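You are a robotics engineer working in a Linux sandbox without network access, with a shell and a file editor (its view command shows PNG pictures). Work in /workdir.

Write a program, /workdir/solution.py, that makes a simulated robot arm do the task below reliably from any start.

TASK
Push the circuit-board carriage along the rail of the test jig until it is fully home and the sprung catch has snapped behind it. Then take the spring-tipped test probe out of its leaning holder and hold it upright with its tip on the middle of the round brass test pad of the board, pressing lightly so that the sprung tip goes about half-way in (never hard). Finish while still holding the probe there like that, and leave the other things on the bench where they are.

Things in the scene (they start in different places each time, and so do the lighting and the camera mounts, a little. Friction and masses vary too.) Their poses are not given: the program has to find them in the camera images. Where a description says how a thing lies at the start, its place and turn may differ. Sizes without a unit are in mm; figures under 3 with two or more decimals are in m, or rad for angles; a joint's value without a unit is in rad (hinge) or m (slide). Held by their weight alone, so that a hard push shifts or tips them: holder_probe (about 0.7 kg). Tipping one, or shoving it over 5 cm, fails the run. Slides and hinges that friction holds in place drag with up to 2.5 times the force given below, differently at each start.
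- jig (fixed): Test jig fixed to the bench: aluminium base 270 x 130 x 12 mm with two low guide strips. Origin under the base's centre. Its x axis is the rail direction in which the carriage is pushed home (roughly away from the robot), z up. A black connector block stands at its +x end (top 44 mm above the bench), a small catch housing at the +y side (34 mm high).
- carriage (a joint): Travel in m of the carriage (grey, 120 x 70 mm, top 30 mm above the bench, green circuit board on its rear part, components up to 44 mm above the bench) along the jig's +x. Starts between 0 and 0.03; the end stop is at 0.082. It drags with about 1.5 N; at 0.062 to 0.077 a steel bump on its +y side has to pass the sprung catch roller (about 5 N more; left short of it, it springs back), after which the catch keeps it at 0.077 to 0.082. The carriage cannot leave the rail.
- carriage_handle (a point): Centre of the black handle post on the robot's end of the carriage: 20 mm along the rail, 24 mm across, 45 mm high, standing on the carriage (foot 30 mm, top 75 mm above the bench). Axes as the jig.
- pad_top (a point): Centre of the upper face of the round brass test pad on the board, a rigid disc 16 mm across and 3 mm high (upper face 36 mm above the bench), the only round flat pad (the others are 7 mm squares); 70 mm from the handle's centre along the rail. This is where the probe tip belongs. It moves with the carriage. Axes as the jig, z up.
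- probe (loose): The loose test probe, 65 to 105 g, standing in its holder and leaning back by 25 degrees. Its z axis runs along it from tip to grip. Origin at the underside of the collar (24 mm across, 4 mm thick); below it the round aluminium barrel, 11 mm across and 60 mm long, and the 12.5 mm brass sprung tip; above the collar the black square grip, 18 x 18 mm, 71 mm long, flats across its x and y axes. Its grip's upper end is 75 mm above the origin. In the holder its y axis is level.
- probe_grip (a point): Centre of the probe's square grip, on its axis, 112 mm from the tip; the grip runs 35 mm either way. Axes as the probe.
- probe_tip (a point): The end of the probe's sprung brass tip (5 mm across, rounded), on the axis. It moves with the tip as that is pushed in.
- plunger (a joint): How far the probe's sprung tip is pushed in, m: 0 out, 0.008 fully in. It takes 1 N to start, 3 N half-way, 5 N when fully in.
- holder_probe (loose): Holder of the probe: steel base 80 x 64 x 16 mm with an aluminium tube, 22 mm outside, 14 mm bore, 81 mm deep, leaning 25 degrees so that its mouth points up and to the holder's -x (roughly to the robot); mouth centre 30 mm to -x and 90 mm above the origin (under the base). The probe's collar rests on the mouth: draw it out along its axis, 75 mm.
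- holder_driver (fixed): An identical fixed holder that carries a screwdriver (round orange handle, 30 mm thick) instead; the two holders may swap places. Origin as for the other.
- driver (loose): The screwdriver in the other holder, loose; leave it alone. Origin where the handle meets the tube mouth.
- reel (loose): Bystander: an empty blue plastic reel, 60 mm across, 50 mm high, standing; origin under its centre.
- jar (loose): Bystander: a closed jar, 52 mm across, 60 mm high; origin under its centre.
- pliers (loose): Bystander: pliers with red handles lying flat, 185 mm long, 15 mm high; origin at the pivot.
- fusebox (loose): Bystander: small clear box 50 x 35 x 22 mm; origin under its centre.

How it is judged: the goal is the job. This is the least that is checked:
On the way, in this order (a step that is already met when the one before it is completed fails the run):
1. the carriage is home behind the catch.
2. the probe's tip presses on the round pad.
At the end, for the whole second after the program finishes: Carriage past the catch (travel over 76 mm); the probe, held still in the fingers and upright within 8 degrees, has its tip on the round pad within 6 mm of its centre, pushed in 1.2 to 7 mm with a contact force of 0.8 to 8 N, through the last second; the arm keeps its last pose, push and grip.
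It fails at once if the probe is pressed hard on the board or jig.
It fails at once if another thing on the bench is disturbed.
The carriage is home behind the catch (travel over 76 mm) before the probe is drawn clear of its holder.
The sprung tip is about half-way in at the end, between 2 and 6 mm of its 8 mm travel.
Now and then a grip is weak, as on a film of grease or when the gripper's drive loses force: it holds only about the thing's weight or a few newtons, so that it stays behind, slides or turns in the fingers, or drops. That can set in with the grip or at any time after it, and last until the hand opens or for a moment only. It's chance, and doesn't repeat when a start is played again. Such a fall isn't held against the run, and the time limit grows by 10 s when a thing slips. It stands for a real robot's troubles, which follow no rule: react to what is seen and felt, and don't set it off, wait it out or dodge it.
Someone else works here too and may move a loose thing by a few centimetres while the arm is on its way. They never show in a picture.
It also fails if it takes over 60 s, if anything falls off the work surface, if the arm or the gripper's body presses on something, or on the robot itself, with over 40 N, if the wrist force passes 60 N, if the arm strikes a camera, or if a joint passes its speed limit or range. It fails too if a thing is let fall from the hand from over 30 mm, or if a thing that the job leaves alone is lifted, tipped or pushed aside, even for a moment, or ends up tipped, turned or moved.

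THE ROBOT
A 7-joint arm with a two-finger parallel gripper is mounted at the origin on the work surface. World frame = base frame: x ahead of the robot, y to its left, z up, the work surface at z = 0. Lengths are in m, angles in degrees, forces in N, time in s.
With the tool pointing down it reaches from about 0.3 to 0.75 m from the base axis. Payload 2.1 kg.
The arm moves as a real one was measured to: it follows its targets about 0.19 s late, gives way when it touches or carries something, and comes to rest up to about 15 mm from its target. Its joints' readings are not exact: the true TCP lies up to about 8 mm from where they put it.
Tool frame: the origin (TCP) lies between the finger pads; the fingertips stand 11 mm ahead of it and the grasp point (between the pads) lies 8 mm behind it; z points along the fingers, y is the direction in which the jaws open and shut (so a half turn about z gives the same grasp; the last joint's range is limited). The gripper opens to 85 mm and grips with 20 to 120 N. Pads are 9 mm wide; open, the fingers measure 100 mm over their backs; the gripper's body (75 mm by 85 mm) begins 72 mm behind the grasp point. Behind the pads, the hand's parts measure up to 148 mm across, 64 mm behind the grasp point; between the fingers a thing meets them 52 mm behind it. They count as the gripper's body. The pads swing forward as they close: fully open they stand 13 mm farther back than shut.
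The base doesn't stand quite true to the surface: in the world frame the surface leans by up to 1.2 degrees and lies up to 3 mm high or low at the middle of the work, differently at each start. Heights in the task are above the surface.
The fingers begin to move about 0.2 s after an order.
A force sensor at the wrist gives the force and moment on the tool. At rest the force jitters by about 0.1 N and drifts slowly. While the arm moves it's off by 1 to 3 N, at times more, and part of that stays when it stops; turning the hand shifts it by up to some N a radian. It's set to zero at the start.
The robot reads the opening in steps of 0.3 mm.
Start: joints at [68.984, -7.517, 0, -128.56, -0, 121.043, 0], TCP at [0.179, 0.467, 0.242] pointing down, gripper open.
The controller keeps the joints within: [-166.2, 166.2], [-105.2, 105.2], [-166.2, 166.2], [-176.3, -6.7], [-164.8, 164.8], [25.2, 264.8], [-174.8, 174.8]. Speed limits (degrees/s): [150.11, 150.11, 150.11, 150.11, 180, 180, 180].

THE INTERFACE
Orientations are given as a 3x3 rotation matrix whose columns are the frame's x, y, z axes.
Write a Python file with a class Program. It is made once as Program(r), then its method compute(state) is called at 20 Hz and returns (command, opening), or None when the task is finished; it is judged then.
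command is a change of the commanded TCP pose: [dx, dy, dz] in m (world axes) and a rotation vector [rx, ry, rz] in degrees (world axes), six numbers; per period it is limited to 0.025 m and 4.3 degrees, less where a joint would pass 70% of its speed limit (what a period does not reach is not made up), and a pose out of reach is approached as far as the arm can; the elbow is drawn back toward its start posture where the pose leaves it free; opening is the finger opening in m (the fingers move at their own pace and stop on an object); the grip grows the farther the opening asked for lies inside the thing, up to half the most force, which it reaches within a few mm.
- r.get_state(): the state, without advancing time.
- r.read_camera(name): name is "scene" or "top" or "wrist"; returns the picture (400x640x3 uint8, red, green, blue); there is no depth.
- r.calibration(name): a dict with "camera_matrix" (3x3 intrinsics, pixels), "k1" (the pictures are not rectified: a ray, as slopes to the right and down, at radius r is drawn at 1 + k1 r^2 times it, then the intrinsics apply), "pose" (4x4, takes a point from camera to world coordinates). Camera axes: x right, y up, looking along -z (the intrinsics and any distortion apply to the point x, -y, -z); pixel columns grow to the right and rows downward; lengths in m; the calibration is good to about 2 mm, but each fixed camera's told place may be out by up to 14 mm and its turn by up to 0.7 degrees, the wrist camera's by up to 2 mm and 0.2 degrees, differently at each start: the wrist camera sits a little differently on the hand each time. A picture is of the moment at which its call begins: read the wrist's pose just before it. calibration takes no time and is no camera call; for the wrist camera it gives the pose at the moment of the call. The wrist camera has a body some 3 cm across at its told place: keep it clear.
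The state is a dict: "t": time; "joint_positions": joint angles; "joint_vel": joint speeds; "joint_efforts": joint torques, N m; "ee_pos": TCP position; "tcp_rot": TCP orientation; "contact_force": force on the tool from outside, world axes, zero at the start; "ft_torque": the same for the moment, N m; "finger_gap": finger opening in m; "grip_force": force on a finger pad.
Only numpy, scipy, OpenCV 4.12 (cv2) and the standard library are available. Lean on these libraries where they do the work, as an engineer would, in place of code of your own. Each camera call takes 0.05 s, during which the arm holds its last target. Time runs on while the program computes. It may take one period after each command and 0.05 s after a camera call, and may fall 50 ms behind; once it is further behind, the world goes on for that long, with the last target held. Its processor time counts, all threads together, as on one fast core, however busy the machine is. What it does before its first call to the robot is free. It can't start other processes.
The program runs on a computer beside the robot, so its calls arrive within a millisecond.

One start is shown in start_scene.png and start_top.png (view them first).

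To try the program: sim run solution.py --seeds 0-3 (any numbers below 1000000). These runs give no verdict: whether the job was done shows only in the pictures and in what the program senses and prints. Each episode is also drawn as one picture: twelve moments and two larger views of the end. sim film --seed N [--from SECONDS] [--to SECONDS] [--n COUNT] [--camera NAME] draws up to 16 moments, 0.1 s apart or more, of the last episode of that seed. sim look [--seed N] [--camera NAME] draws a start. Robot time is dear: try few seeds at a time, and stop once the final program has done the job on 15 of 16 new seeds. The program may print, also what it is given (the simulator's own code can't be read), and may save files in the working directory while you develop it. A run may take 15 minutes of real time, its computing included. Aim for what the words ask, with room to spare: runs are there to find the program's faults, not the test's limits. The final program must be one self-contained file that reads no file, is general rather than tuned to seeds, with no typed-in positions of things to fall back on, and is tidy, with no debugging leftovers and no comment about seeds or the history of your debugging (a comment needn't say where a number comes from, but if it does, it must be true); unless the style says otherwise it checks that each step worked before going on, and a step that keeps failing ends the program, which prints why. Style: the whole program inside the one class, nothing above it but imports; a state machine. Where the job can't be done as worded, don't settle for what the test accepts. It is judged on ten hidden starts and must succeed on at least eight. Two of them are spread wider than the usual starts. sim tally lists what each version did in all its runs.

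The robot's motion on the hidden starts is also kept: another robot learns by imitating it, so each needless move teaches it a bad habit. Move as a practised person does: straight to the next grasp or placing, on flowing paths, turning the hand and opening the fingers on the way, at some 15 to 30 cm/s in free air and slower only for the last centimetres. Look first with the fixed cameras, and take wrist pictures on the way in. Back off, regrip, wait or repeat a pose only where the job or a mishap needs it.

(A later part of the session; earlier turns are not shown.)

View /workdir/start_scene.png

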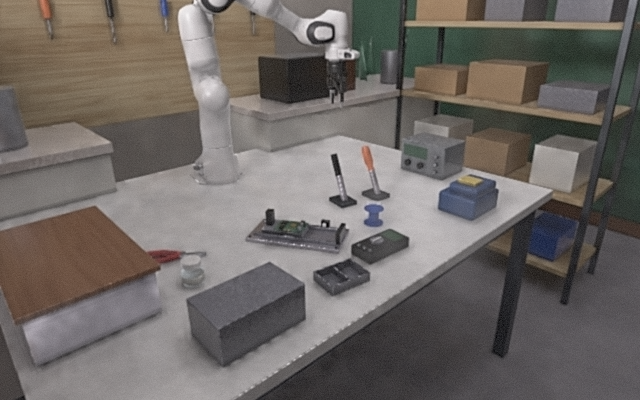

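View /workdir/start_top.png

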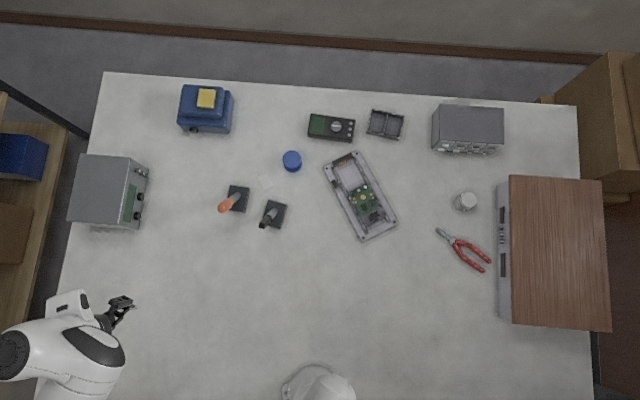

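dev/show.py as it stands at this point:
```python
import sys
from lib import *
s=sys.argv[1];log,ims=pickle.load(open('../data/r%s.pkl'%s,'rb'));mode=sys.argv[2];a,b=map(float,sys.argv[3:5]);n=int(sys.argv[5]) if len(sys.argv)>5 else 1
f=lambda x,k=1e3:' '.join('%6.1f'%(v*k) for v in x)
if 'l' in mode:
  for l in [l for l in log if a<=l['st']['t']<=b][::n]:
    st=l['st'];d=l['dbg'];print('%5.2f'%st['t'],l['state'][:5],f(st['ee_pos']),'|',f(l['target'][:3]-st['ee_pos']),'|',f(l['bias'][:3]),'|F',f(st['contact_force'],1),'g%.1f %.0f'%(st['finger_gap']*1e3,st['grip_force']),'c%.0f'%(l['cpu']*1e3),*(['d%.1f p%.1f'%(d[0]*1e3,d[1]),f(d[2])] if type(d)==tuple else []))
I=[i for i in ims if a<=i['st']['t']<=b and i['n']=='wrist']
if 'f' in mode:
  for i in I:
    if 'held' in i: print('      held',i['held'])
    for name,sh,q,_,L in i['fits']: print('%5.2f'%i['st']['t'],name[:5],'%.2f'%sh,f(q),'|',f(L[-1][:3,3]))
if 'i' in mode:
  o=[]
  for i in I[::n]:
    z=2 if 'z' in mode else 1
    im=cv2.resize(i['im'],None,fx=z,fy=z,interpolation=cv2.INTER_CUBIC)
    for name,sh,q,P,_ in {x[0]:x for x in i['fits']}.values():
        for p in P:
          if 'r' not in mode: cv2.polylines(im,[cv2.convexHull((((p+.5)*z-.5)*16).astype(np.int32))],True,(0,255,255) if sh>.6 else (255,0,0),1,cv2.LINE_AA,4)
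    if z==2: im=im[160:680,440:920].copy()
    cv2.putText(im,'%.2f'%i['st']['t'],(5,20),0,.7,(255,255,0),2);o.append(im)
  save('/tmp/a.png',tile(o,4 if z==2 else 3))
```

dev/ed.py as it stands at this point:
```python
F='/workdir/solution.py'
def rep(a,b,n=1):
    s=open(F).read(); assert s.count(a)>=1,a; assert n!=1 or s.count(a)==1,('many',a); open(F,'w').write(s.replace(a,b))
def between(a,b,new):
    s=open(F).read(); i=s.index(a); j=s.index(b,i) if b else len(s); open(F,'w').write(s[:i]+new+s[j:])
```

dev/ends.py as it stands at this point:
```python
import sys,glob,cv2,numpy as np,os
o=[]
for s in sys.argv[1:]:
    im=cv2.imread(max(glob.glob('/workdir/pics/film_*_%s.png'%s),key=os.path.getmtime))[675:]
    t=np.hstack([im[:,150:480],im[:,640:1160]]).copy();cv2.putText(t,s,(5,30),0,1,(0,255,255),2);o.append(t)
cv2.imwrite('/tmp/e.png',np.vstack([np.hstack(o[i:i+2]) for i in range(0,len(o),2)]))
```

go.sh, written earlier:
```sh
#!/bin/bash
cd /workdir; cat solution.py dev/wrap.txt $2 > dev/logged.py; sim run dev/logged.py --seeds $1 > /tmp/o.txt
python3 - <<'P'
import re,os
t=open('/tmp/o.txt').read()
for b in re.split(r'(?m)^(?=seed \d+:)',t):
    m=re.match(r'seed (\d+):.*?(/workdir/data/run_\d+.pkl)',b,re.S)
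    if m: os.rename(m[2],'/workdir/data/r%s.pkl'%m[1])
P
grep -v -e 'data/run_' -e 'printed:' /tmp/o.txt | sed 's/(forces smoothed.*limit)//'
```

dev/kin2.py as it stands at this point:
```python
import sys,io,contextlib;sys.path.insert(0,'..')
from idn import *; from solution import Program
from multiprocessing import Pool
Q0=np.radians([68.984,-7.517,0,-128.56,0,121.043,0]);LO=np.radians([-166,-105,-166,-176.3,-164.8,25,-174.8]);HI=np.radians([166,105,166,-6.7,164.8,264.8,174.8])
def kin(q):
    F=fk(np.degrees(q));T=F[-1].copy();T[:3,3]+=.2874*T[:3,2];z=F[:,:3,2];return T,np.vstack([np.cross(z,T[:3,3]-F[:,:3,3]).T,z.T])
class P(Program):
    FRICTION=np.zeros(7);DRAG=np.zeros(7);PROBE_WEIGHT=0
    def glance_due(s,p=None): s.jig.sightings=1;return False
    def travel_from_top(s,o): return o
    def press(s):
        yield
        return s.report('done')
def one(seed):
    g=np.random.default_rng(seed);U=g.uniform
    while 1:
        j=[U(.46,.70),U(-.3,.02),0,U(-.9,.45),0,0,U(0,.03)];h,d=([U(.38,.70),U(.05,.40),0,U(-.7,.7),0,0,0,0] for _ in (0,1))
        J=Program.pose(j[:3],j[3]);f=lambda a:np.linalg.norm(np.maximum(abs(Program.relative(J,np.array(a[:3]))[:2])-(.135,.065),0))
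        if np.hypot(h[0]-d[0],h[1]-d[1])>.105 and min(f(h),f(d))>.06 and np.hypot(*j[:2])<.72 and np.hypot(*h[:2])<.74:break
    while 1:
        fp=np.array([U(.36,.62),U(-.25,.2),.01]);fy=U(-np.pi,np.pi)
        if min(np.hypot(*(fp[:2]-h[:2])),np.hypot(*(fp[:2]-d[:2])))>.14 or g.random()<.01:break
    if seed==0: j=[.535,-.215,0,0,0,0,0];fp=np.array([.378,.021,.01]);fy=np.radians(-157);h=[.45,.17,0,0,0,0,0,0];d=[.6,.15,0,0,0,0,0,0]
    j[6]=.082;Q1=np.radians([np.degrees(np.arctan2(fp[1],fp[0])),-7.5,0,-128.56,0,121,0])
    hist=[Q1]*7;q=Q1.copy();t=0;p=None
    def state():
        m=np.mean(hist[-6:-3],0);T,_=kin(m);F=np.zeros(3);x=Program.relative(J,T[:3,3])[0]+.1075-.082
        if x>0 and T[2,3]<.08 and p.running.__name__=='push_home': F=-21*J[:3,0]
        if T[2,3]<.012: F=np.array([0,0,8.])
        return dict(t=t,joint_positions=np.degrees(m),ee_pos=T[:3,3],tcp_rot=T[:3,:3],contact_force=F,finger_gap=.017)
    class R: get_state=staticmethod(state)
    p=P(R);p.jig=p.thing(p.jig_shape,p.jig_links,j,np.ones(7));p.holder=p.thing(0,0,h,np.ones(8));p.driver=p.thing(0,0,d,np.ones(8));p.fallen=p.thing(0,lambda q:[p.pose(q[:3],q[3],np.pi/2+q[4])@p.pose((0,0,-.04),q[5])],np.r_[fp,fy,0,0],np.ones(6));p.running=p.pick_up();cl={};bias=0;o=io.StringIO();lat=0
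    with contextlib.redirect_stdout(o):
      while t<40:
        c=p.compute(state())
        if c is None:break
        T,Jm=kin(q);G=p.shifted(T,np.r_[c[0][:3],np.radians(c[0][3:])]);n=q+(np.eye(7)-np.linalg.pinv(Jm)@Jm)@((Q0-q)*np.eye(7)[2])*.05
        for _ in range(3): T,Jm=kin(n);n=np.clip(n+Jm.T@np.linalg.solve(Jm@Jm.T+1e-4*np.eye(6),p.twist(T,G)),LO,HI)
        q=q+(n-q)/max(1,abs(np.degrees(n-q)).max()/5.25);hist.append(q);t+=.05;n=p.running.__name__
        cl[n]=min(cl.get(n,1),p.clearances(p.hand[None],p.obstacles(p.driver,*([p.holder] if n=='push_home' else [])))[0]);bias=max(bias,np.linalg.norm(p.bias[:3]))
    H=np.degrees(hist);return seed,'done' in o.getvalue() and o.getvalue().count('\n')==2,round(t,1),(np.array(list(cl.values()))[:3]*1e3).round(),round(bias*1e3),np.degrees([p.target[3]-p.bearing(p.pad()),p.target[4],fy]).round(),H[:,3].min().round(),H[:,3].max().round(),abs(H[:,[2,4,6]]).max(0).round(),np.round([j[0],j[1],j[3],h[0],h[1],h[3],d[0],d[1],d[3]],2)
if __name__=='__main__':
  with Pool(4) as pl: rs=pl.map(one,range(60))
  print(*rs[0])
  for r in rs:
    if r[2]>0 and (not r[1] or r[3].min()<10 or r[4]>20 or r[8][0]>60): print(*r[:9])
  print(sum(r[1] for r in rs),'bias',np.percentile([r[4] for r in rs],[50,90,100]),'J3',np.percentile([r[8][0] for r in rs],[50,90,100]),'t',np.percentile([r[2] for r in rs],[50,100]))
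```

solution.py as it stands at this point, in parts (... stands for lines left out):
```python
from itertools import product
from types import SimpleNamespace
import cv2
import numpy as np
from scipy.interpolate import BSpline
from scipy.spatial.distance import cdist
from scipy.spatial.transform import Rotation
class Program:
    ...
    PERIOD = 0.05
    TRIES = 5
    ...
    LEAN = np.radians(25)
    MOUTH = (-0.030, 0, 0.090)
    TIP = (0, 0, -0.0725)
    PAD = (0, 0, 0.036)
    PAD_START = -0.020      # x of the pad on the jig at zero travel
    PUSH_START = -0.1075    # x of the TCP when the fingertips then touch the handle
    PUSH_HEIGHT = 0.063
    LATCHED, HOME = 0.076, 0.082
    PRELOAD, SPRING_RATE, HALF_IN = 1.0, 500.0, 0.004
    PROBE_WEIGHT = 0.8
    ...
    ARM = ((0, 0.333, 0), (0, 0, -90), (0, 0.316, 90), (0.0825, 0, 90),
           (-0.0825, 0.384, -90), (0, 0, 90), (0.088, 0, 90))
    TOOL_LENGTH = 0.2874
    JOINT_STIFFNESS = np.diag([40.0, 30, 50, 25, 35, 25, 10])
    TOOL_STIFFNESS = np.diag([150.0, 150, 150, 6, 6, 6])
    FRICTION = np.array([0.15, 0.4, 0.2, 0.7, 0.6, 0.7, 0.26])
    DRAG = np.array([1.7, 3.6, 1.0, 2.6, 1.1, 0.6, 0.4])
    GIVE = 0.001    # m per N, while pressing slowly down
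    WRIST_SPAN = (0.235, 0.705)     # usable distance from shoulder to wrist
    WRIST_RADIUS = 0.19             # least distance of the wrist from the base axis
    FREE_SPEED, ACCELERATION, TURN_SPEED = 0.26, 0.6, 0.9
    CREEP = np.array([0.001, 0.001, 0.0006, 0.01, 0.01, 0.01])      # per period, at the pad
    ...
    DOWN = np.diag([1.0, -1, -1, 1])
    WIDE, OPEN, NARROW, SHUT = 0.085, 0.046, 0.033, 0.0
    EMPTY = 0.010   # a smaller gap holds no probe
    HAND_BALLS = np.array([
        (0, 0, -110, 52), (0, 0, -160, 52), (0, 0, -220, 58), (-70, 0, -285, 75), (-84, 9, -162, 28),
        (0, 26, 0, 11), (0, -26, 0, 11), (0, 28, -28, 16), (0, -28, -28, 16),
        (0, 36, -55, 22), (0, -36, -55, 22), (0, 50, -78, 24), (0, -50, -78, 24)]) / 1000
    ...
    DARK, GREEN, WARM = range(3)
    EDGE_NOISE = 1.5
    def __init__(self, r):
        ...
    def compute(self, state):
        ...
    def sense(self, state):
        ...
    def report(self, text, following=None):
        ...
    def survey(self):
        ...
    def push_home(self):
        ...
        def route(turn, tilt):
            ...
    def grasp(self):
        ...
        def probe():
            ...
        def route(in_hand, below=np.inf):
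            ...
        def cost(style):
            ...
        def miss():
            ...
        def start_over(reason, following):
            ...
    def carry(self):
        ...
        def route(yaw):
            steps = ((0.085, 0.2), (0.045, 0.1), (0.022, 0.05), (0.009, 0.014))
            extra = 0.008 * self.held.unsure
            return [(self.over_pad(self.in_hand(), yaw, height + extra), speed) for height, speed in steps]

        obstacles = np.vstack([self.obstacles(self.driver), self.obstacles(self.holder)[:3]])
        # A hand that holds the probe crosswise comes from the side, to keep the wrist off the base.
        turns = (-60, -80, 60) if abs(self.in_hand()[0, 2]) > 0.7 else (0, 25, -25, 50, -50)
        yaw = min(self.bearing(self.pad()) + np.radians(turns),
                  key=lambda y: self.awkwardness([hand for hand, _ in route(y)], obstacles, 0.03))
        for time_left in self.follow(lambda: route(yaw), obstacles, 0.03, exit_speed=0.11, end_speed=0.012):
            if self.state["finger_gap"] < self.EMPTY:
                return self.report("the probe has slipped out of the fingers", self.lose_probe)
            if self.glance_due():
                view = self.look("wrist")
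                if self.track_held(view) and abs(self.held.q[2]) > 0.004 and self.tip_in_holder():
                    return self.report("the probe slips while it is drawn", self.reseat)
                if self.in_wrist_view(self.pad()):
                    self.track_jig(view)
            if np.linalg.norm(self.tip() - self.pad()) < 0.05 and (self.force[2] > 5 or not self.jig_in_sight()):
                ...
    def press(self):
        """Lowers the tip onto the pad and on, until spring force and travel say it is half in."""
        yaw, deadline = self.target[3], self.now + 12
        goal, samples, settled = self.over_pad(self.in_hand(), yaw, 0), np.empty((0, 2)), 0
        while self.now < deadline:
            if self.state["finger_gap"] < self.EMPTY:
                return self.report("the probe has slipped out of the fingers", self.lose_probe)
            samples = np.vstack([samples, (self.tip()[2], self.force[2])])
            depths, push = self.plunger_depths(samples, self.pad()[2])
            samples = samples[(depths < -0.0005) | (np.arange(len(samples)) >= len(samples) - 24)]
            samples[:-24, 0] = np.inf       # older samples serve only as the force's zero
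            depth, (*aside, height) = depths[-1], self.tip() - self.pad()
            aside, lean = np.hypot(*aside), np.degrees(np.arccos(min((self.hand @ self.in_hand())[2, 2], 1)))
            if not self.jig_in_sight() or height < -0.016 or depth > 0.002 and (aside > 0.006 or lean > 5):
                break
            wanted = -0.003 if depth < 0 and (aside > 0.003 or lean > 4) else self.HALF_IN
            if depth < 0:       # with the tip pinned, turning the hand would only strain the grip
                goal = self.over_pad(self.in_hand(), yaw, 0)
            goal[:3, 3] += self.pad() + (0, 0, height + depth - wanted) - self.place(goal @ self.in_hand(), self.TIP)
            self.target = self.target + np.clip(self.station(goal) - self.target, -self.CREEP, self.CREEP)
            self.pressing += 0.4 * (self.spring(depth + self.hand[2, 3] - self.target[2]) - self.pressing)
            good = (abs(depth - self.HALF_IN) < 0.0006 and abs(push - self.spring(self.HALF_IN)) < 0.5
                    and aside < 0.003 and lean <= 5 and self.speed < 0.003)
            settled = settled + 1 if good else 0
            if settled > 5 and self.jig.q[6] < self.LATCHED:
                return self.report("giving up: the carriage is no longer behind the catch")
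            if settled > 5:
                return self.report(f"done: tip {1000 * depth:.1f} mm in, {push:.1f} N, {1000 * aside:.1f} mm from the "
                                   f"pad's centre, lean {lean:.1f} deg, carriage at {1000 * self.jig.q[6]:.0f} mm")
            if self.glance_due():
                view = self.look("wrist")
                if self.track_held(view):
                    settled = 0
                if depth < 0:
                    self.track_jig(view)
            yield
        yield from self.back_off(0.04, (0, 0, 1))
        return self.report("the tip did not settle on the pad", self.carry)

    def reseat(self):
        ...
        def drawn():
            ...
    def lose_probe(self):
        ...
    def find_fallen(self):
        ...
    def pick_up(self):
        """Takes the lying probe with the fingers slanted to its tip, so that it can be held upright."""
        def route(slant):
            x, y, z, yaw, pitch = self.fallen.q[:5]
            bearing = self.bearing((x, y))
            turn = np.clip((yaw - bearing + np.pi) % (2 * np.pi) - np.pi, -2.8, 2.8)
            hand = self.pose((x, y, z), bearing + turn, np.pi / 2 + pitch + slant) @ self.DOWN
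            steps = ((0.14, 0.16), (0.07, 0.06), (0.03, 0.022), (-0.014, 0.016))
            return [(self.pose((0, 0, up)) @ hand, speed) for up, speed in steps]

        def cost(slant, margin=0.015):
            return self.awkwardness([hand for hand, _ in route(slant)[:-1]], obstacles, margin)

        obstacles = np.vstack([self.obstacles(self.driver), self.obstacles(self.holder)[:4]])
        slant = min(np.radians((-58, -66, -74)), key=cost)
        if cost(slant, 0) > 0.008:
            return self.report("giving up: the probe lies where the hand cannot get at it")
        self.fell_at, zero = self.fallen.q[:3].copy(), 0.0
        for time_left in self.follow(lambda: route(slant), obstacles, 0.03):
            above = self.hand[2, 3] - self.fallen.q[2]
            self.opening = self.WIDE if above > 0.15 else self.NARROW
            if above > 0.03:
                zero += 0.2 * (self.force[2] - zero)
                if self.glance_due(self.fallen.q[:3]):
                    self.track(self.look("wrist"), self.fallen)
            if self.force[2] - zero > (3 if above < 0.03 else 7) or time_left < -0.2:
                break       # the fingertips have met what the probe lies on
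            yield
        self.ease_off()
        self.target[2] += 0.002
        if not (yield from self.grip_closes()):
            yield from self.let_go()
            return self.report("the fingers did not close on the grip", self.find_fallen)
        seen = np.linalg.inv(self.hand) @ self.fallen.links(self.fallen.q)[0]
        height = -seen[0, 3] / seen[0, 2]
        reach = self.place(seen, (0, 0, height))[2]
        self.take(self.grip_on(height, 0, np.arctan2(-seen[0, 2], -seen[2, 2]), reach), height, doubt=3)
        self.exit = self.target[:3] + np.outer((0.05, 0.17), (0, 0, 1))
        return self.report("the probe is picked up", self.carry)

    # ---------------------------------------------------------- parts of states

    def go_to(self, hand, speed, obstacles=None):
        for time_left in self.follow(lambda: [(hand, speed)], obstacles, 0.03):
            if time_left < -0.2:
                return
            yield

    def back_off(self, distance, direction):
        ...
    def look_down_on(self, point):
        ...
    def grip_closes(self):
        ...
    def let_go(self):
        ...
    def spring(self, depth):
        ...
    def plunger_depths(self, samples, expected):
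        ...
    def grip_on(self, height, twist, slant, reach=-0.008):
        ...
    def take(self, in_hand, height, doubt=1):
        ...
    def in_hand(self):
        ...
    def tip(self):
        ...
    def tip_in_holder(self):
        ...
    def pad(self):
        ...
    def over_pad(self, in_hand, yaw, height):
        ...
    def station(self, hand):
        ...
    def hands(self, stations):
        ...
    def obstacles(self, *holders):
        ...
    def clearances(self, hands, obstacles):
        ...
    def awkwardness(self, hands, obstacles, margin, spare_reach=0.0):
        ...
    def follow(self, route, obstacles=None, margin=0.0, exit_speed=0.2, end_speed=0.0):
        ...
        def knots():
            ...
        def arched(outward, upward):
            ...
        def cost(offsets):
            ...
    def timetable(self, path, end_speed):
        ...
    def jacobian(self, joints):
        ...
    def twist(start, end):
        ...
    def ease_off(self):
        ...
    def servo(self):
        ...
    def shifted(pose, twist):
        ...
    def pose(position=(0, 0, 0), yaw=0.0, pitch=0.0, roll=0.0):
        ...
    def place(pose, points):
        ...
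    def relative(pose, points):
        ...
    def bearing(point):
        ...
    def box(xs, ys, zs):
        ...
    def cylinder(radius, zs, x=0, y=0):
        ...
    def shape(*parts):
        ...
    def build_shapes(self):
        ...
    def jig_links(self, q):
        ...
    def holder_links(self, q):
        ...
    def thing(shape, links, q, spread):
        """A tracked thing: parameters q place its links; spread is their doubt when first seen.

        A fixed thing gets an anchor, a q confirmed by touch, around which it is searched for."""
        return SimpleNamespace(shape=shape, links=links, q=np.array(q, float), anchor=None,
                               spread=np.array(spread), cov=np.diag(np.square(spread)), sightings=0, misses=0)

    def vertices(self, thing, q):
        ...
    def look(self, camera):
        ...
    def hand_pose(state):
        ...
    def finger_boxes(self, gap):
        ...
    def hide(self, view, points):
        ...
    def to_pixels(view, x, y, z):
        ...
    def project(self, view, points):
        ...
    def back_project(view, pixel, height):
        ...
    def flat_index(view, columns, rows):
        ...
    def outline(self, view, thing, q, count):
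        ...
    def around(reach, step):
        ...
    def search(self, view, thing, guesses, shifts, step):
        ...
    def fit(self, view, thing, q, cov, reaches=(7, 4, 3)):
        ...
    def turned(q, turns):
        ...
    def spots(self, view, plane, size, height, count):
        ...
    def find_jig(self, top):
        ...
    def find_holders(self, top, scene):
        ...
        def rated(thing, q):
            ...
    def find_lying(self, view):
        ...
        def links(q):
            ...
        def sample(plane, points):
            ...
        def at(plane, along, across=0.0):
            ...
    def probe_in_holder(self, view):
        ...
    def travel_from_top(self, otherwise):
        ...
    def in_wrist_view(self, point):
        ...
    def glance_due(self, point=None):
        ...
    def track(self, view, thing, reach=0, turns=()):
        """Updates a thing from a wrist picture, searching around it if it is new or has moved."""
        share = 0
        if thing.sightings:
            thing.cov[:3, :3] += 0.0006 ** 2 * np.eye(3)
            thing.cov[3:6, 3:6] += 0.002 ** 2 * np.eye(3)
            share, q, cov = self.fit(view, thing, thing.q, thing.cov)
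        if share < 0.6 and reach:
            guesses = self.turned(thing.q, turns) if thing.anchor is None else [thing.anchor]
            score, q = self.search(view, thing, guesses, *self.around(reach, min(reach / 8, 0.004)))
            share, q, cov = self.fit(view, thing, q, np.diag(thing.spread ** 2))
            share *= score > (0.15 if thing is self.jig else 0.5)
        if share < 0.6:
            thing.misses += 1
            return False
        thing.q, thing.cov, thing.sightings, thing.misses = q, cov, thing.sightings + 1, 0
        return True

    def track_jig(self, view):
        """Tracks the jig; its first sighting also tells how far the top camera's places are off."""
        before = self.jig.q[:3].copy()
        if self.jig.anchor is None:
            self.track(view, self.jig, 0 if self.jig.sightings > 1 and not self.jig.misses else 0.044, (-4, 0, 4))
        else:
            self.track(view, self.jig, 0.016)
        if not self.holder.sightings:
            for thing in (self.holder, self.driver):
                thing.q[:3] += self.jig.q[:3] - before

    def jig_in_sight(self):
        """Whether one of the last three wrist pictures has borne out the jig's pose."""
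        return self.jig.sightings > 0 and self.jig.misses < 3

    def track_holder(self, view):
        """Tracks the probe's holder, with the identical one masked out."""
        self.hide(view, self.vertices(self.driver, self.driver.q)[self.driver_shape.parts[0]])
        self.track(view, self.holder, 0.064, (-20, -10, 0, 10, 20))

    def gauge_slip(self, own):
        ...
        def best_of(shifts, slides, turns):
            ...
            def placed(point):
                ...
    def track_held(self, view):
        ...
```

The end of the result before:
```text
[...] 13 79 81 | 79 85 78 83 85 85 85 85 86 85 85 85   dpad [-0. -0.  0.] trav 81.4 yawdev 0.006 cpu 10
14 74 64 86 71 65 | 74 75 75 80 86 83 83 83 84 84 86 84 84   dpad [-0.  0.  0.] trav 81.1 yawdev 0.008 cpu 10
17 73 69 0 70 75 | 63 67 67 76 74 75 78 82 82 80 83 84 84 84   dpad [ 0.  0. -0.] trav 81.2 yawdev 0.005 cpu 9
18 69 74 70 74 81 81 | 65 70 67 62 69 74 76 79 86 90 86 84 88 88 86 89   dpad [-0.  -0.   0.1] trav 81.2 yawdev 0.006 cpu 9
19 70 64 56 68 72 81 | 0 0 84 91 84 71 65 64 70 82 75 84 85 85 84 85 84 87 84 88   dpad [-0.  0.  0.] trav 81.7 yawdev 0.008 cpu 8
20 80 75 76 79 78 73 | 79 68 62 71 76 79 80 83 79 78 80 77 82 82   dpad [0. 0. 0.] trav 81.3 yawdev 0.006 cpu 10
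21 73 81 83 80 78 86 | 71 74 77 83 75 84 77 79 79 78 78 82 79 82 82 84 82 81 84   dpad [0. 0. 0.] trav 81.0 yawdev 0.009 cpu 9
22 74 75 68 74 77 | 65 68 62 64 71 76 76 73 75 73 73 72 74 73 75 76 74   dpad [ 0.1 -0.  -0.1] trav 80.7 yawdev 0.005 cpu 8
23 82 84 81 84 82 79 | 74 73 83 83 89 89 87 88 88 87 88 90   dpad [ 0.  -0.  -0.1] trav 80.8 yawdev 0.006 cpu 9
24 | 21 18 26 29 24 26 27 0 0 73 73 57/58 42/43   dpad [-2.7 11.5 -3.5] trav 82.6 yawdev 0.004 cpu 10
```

```bash
cd /workdir/dev && python3 show.py 24 f 22 32 | grep jig_s; python3 - <<'E'
from ed import *
between('''        share = 0
        if thing.sightings:''','''    def track_jig(self''','''        share, distinct = 0, True
        if thing.sightings:
            thing.cov[:3, :3] += 0.0006 ** 2 * np.eye(3)
            thing.cov[3:6, 3:6] += 0.002 ** 2 * np.eye(3)
            share, q, cov = self.fit(view, thing, thing.q, thing.cov)
        if share < 0.6 and reach:
            guesses = self.turned(thing.q, turns) if thing.anchor is None else [thing.anchor]
            score, q = self.search(view, thing, guesses, *self.around(reach, min(reach / 8, 0.004)))
            share, q, cov = self.fit(view, thing, q, np.diag(thing.spread ** 2))
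            distinct = score > (0.15 if thing is self.jig else 0.5)
        thing.share = share
        if distinct and share >= (0.6 if thing.anchor is None else 0.5):
            thing.q, thing.cov, thing.sightings, thing.misses = q, cov, thing.sightings + 1, 0
        else:
            thing.misses += 1

''')
rep("q=np.array(q, float), anchor=None,","q=np.array(q, float), anchor=None, share=0.0,")
between('''    def jig_in_sight(self):''','''    def track_holder''','''    def jig_in_doubt(self):
        """Whether the jig has not been seen, or is in view and repeatedly does not fit its pose."""
        return not self.jig.sightings or self.jig.misses > 1 and 0 < self.jig.share < 0.27

''')
rep("not self.jig_in_sight()","self.jig_in_doubt()",2)
E
OMP_NUM_THREADS=1 python3 jr.py 113 112 5 17 22; cd ..; awk 'length>120{print FNR}' solution.py; sed -i 's/s.r.ims\[:2\]+s.r.ims\[16:88\]/s.r.ims[:12]+s.r.ims[-62:]/' dev/wrap.txt; dev/go.sh 113; dev/go.sh 24 dev/h1.txt; cd dev; python3 show.py 24 f 22 42 | grep jig_s; python3 ends.py 113 24
```

View /tmp/e.png

```text
23.63 jig_s 0.72  505.8 -210.7   -1.9    5.5  -16.7    5.9   79.9 |  565.7 -210.4   -0.9
23.88 jig_s 0.71  505.5 -210.7   -2.2    3.9  -15.1    5.7   79.8 |  565.3 -210.4   -1.3
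24.13 jig_s 0.77  504.6 -210.0   -2.2    1.1  -12.5    6.5   79.8 |  564.4 -210.0   -1.5
24.38 jig_s 0.69  503.7 -209.7   -1.8   -0.6   -9.4    6.3   79.8 |  563.5 -209.8   -1.2
24.63 jig_s 0.74  503.2 -210.0   -1.7   -1.9   -7.0    6.9   79.9 |  563.1 -210.1   -1.3
24.88 jig_s 0.76  502.4 -210.2   -1.5   -2.2   -7.5    5.7   79.9 |  562.3 -210.3   -1.0
26.38 jig_s 0.93  502.2 -209.9   -0.2   -2.1   -9.0    5.1   80.0 |  562.1 -210.0    0.3
26.63 jig_s 0.80  502.3 -209.7   -0.0   -2.2  -10.3    5.2   80.0 |  562.2 -209.9    0.6
26.88 jig_s 0.59  502.0 -209.9    0.7   -2.1   -7.4    5.0   79.9 |  561.9 -210.0    1.2
27.13 jig_s 0.66  502.4 -209.5   -0.2   -3.0  -11.3    6.0   79.9 |  562.3 -209.7    0.5
27.38 jig_s 0.62  502.4 -209.5   -0.2   -3.4  -11.8    6.3   79.9 |  562.3 -209.7    0.5
27.63 jig_s 0.62  502.5 -209.4   -0.2   -4.2  -11.5    6.4   79.9 |  562.3 -209.6    0.5
113 69 72 80 82 81 82 78 | 66 63 65 72 69 74 73 74 71 71 73 76 74 75 75 76 74 73   dpad [-10.9   7.1  12. ] trav 80.4 yawdev 0.012 cpu 9
112 65 56/64 64 70 70 | 64 64 66 76 71 81 85 86 85 86 88 86 86   dpad [ 0.  0. -0.] trav 81.3 yawdev 0.009 cpu 14
5 77 0/0 0/0 72 | 0 0 0 0 65 71 71 79 83 84 89 89 89 88 83 88 87 88   dpad [-0.  -0.   0.1] trav 81.1 yawdev 0.002 cpu 9
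17 73 69 0 70 75 | 63 67 67 76 74 75 78 82 82 80 83 84 84 84   dpad [ 0.  0. -0.] trav 81.2 yawdev 0.005 cpu 10
22 74 75 68 74 77 | 65 68 62 64 71 76 76 73 75 73 73 72 74 73 75 76 74   dpad [ 0.1 -0.  -0.1] trav 80.7 yawdev 0.005 cpu 11
seed 113: ran (20.82 s, 0.32 s of it while the program computed)
  peaks : {'wrist_N': 13.6, 'joint_speed': 0.44}
      6.6 s: the carriage is at its end stop
      take [ 0.  0. 23.] [ 0.  0. -1.] [0.031 0.    0.   ] 0 J [   7.    6.   27. -139.  -50.  151.   95.]
     11.1 s: the probe is gripped
     19.5 s: done: tip 3.6 mm in, 2.8 N, 0.1 mm from the pad's centre, lean 0.0 deg, carriage at 80 mm | vision 6.4 [ 2.   1.4  0.7 -0.7  0.6  0.1]
seed 113 drawn, picture: /workdir/pics/film_78_113.png
1 run
seed 24: ran (15.57 s, 0.57 s of it while the program computed)
  peaks : {'wrist_N': 17.57, 'joint_speed': 0.4}
      6.1 s: the carriage is at its end stop
      take [ 0.  0. 23.] [ 0.  0. -1.] [0.031 0.    0.   ] 0 J [  43.   -4.   -7. -160.   34.  181.  -36.]
     10.2 s: the probe is gripped
     12.5 s: the probe has slipped out of the fingers
     14.0 s: giving up: the probe lies where the hand cannot get at it
seed 24 drawn, picture: /workdir/pics/film_79_24.png
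1 run
```

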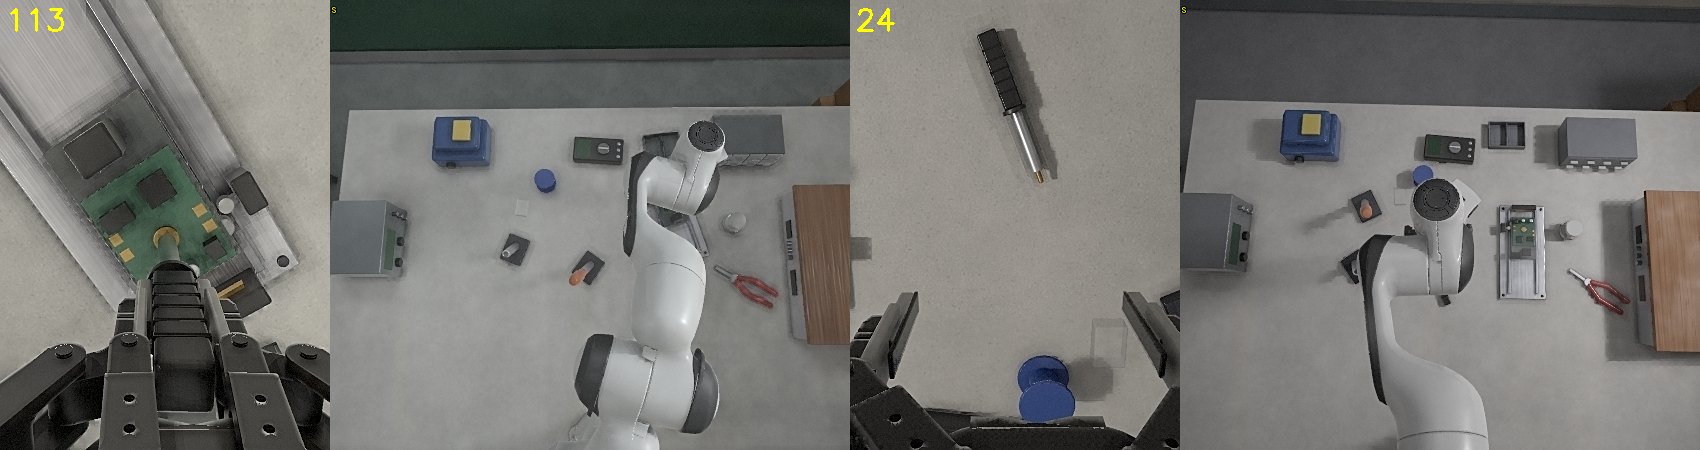

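```bash
cd /workdir/dev && python3 show.py 24 f 13 15 | grep lying | sort -k3 | tail -1; python3 show.py 113 l 15 20 3 | cut -c1-110; python3 - <<'E'
import sys;sys.path.insert(0,'..')
import numpy as np;from solution import Program
p=Program.__new__(Program);p.held=None
for r in (.30,.33,.36,.39,.42):
  print(r,[round(p.awkwardness([p.pose((r,0,.01+u),.3,np.pi/2+np.radians(s))@p.DOWN for u in (.14,.07,.03)],np.array([[5,5,5.]]),0),3) for s in (-58,-66,-74,-82)])
E
```

```text
13.99 lying 0.89  377.6   13.2   13.1 3568.8    1.1  -34.3 |  414.0   29.8   13.2
15.02 carry  650.4 -196.1  170.8 |    0.3    2.1  -11.1 |    1.5    2.8    0.4 |F    0.8   -0.8   -1.3 g16.6 5
15.22 carry  650.9 -191.8  157.0 |   -0.4   -2.2   -5.9 |    1.6    2.3    1.4 |F    0.5   -0.2   -1.2 g16.6 5
15.37 carry  650.1 -193.0  152.1 |    0.3   -1.0   -5.0 |    1.7    1.8    1.8 |F   -0.2    0.0   -0.7 g16.6 5
15.57 press  650.0 -193.4  147.1 |    0.4   -0.5   -3.4 |    1.9    1.6    1.8 |F    0.0   -0.8   -0.5 g16.6 5
15.77 press  650.8 -191.6  143.4 |   -0.3   -2.3   -1.4 |    1.8    0.7    1.9 |F   -0.5   -0.0   -1.1 g16.6 5
15.97 press  650.9 -191.9  141.6 |   -0.5   -2.0   -1.5 |    1.6   -0.4    2.0 |F   -0.3   -0.2   -0.5 g16.6 5
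16.12 press  650.7 -192.9  140.7 |   -0.2   -1.0   -2.4 |    1.4   -1.0    2.1 |F   -0.1   -0.1   -0.1 g16.6 5
16.32 press  650.6 -192.9  138.8 |   -0.2   -0.9   -2.3 |    1.4   -1.3    2.1 |F    0.2   -0.5   -0.6 g16.6 5
16.52 press  650.6 -193.2  136.8 |   -0.1   -0.7   -2.0 |    1.3   -1.7    2.0 |F   -0.3    0.2   -0.9 g16.6 5
16.72 press  650.5 -193.6  134.4 |   -0.1   -0.2   -1.5 |    1.2   -1.9    2.0 |F    0.1   -0.2   -0.6 g16.6 5
16.87 press  650.5 -193.6  132.5 |   -0.1   -0.1   -1.3 |    1.2   -2.0    2.3 |F   -0.4   -0.1    0.6 g16.6 5
17.07 press  650.8 -193.7  132.2 |   -0.3   -0.1   -2.9 |    1.1   -2.0    2.2 |F   -0.3   -0.1    1.0 g16.6 5
17.27 press  650.7 -193.7  130.8 |   -0.2   -0.1   -1.7 |    1.0   -2.1    1.9 |F   -0.5    0.1    1.4 g16.6 5
17.47 press  650.7 -193.6  130.1 |   -0.2   -0.2   -1.0 |    0.9   -2.2    1.4 |F   -0.6   -0.1    1.7 g16.6 5
17.62 press  650.7 -193.6  130.0 |   -0.2   -0.1   -0.9 |    0.7   -2.2    1.0 |F   -0.3    0.0    1.7 g16.6 5
17.82 press  650.7 -193.7  129.9 |   -0.2   -0.1   -0.8 |    0.7   -2.3    0.7 |F   -0.3    0.2    1.8 g16.6 5
18.02 press  650.6 -193.6  129.8 |   -0.2   -0.2   -0.7 |    0.6   -2.4    0.3 |F    0.1   -0.0    2.2 g16.6 5
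18.22 press  650.6 -193.6  129.7 |   -0.1   -0.2   -0.6 |    0.5   -2.4    0.0 |F    0.1    0.1    2.3 g16.6 5
18.37 press  650.6 -193.6  129.6 |   -0.1   -0.1   -0.8 |    0.4   -2.5   -0.3 |F    0.0   -0.1    2.1 g16.6 5
18.57 press  650.6 -193.6  129.5 |   -0.1   -0.1   -0.7 |    0.4   -2.6   -0.4 |F    0.1    0.2    2.1 g16.6 5
18.77 press  650.6 -193.6  129.5 |   -0.1   -0.1   -0.7 |    0.3   -2.6   -0.8 |F    0.2    0.1    2.0 g16.6 5
18.97 press  650.6 -193.7  129.4 |   -0.1   -0.1   -0.6 |    0.3   -2.7   -1.1 |F    0.2    0.2    2.1 g16.6 5
19.12 press  650.5 -193.7  129.4 |   -0.1   -0.1   -0.6 |    0.2   -2.8   -1.3 |F   -0.0    0.1    2.0 g16.6 5
19.32 press  650.5 -193.7  129.3 |   -0.0   -0.1   -0.5 |    0.2   -2.8   -1.5 |F    0.4    0.2    2.2 g16.6 5
19.52 press  650.5 -193.7  129.3 |   -0.0   -0.1   -0.4 |    0.2   -2.8   -1.7 |F    0.0    0.3    2.3 g16.6 5
0.3 [0.0, 0.0, 0.0, 0.0]
0.33 [0.0, 0.0, 0.0, 0.0]
0.36 [0.0, 0.0, 0.0, 0.0]
0.39 [0.0, 0.0, 0.0, 0.0]
0.42 [0.0, 0.0, 0.0, 0.0]
```

```bash
cd /workdir/dev && python3 - <<'E'
import sys;sys.path.insert(0,'..')
import numpy as np;from solution import Program
p=Program.__new__(Program);p.held=None
for r in (.30,.33,.36,.378,.42):
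  print(r,[round(p.awkwardness([p.pose((r,0,.01+u),3.55,np.pi/2+np.radians(s))@p.DOWN for u in (.14,.07,.03)],np.array([[5,5,5.]]),0),3) for s in (-58,-66,-74,-81)])
from ed import *
rep("np.radians((-58, -66, -74))","np.radians((-58, -66, -74, -81))")
E
sed 's/U(.36,.62),U(-.25,.2),.01\]);fy=U(-np.pi,np.pi)/U(.32,.40),U(-.1,.1),.01]);fy=U(2.2,4.1)/;s/range(60)/range(24)/' kin2.py > k3.py; OMP_NUM_THREADS=1 python3 k3.py
```

```text
0.3 [np.float64(0.12), np.float64(0.097), np.float64(0.069), np.float64(0.04)]
0.33 [np.float64(0.092), np.float64(0.067), np.float64(0.039), np.float64(0.016)]
0.36 [np.float64(0.063), np.float64(0.038), np.float64(0.016), np.float64(0.001)]
0.378 [np.float64(0.045), np.float64(0.021), np.float64(0.007), 0.0]
0.42 [np.float64(0.013), np.float64(0.0), 0.0, 0.0]
0 True 13.4 [100.  73. 321.] 2 [  60.  -81. -157.] -167.0 -124.0 [105.  34. 152.] [ 0.54 -0.22  0.    0.45  0.17  0.    0.6   0.15  0.  ]
0 True 13.4 [100.  73. 321.] 2 [  60.  -81. -157.] -167.0 -124.0 [105.  34. 152.]
3 True 14.2 [229. 174. 175.] 2 [-60. -81. 173.] -172.0 -129.0 [108.  50. 151.]
6 True 13.6 [339.  65.  65.] 2 [-60. -81. 146.] -167.0 -129.0 [105.  36. 149.]
18 True 12.9 [147. 129. 299.] 2 [ 60. -81. 225.] -171.0 -127.0 [106.  48. 129.]
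22 True 13.6 [168. 131. 295.] 2 [ 60. -81. 178.] -167.0 -120.0 [107.  40. 152.]
21 bias [2. 2. 3.] J3 [ 30.5 105.7 108. ] t [13.1 14.7]
```

```bash
cd /workdir && dev/go.sh 24 dev/h1.txt; cp $(ls -t pics/film_*_24.png | head -1) /tmp/e.png; sim tally | tail -1
```

View /tmp/e.png

```text
seed 24: ran (18.86 s, 0.76 s of it while the program computed)
  peaks : {'wrist_N': 17.55, 'joint_speed': 0.4}
      6.1 s: the carriage is at its end stop
      take [ 0.  0. 23.] [ 0.  0. -1.] [0.031 0.    0.   ] 0 J [  43.   -4.   -7. -160.   35.  181.  -36.]
     10.2 s: the probe is gripped
    11.01 slip [-0.   0.2  2.3  0.1 26.2  0.1] 19.878929257392883
     12.5 s: the probe has slipped out of the fingers
     17.4 s: giving up: the probe lies where the hand cannot get at it
seed 24 drawn, picture: /workdir/pics/film_80_24.png
1 run
The program as it stands hasn't run.
```

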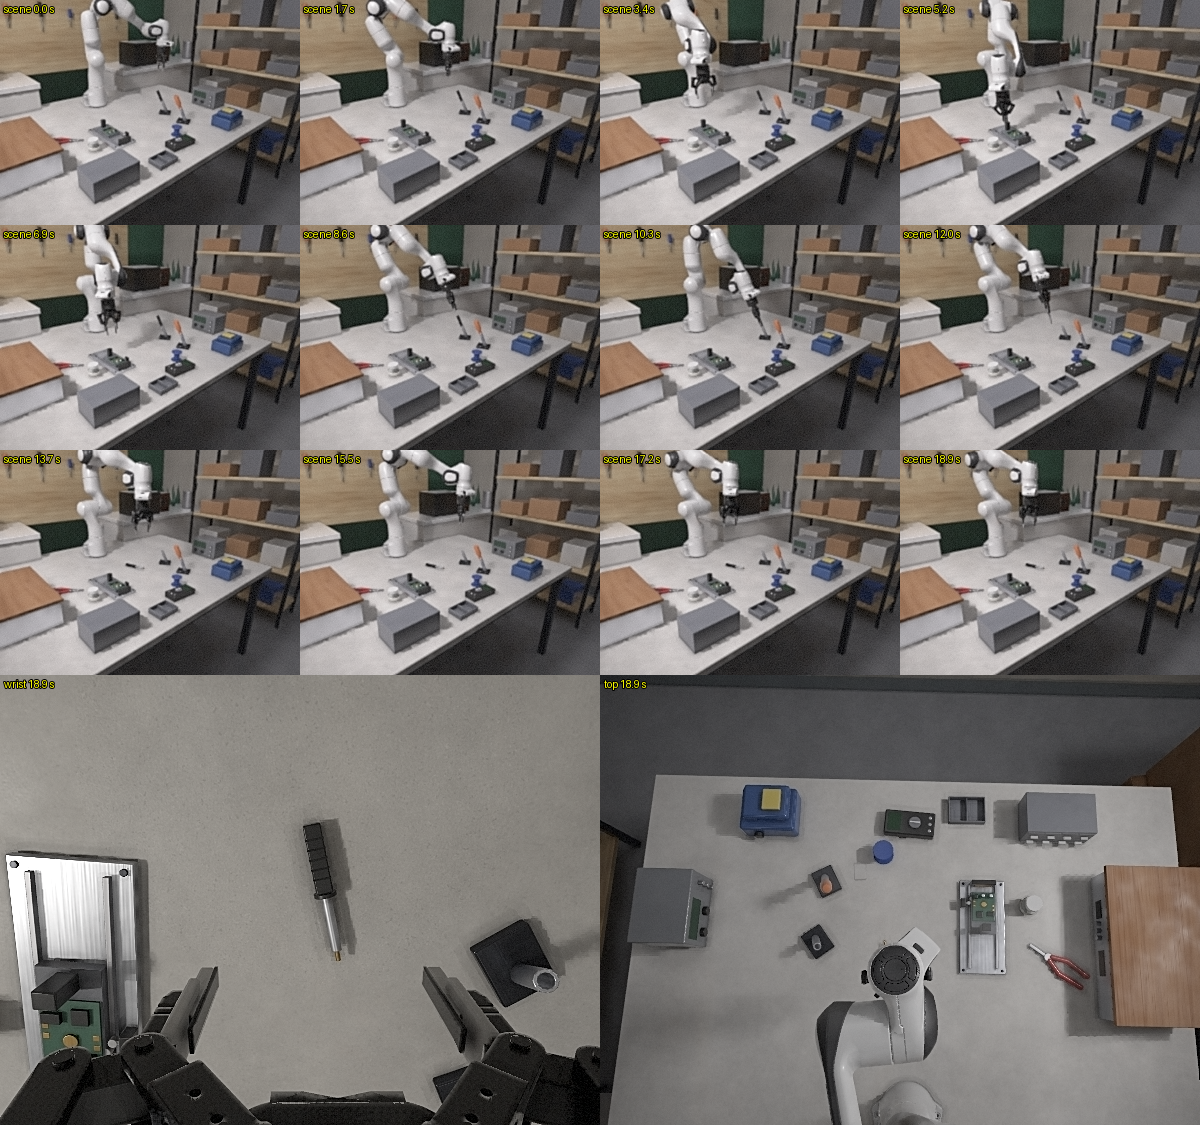

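```bash
cd /workdir/dev && python3 - <<'E'
from ed import *
rep("np.radians((-58, -66, -74, -81))","np.radians((-58, -66, -74))")
rep('''        if cost(slant, 0) > 0.008:
            return self.report("giving up: the probe lies where the hand cannot get at it")
''','''        cramped = cost(slant, 0) > 0.008
        if cramped:
            slant = -np.pi / 2
            if cost(slant, 0) > 0.012 or cdist(obstacles[:, :2], [self.fallen.q[:2]]).min() < 0.12:
                return self.report("giving up: the probe lies where the hand cannot get at it")
''')
rep('''        seen = np.linalg.inv(self.hand) @ self.fallen''','''        if cramped:
            return self.turn_fallen
        seen = np.linalg.inv(self.hand) @ self.fallen''')
rep('''    # ---------------------------------------------------------- parts of states
''','''    def turn_fallen(self):
        """Lays a probe that fell near the base down again, tip inward, for a slanted hand to take."""
        self.fell_at, bearing = self.target[:3].copy(), self.bearing(self.target)
        yaw = bearing + np.clip(self.target[3] - bearing, -1.1, 1.1)
        route = [(self.pose(self.fell_at + (0, 0, up), yaw) @ self.DOWN, speed)
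                 for up, speed in ((0.04, 0.06), (0.02, 0.025), (0.002, 0.016))]
        self.exit = [self.fell_at + (0, 0, 0.04)]
        for time_left in self.follow(lambda: route):
            if time_left < -0.3:
                break
            yield
        yield from self.let_go()
        return self.report("the lying probe is turned round", self.find_fallen)

    # ---------------------------------------------------------- parts of states
''')
E
cd ..; awk 'length>120{print FNR}' solution.py; dev/go.sh 24 dev/h1.txt; cp $(ls -t pics/film_*_24.png | head -1) /tmp/e.png
```

View /tmp/e.png

```text
seed 24: ran (46.67 s, 0.92 s of it while the program computed)
  peaks : {'wrist_N': 22.39, 'joint_speed': 0.42}
      6.0 s: the carriage is at its end stop
      take [ 0.  0. 23.] [ 0.  0. -1.] [0.031 0.    0.   ] 0 J [  43.   -4.   -7. -160.   34.  181.  -36.]
     10.2 s: the probe is gripped
    10.99 slip [-0.   0.1  2.3  0.1 26.2 -0.2] 19.092985689640045
     12.5 s: the probe has slipped out of the fingers
     28.6 s: the lying probe is turned round
      take [-31.7   0.   24.7] [ 0.85  0.   -0.53] [0.031 0.    0.   ] 0 J [ -10.   12.   -1. -147.   41.  130.   23.]
     35.9 s: the probe is picked up
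     45.3 s: done: tip 3.6 mm in, 2.9 N, 1.1 mm from the pad's centre, lean 0.2 deg, carriage at 80 mm | vision 2.1 [ -2.5  -0.7  -0.7  -0.3 -10.2  -9. ]
seed 24 drawn, picture: /workdir/pics/film_81_24.png
1 run
```

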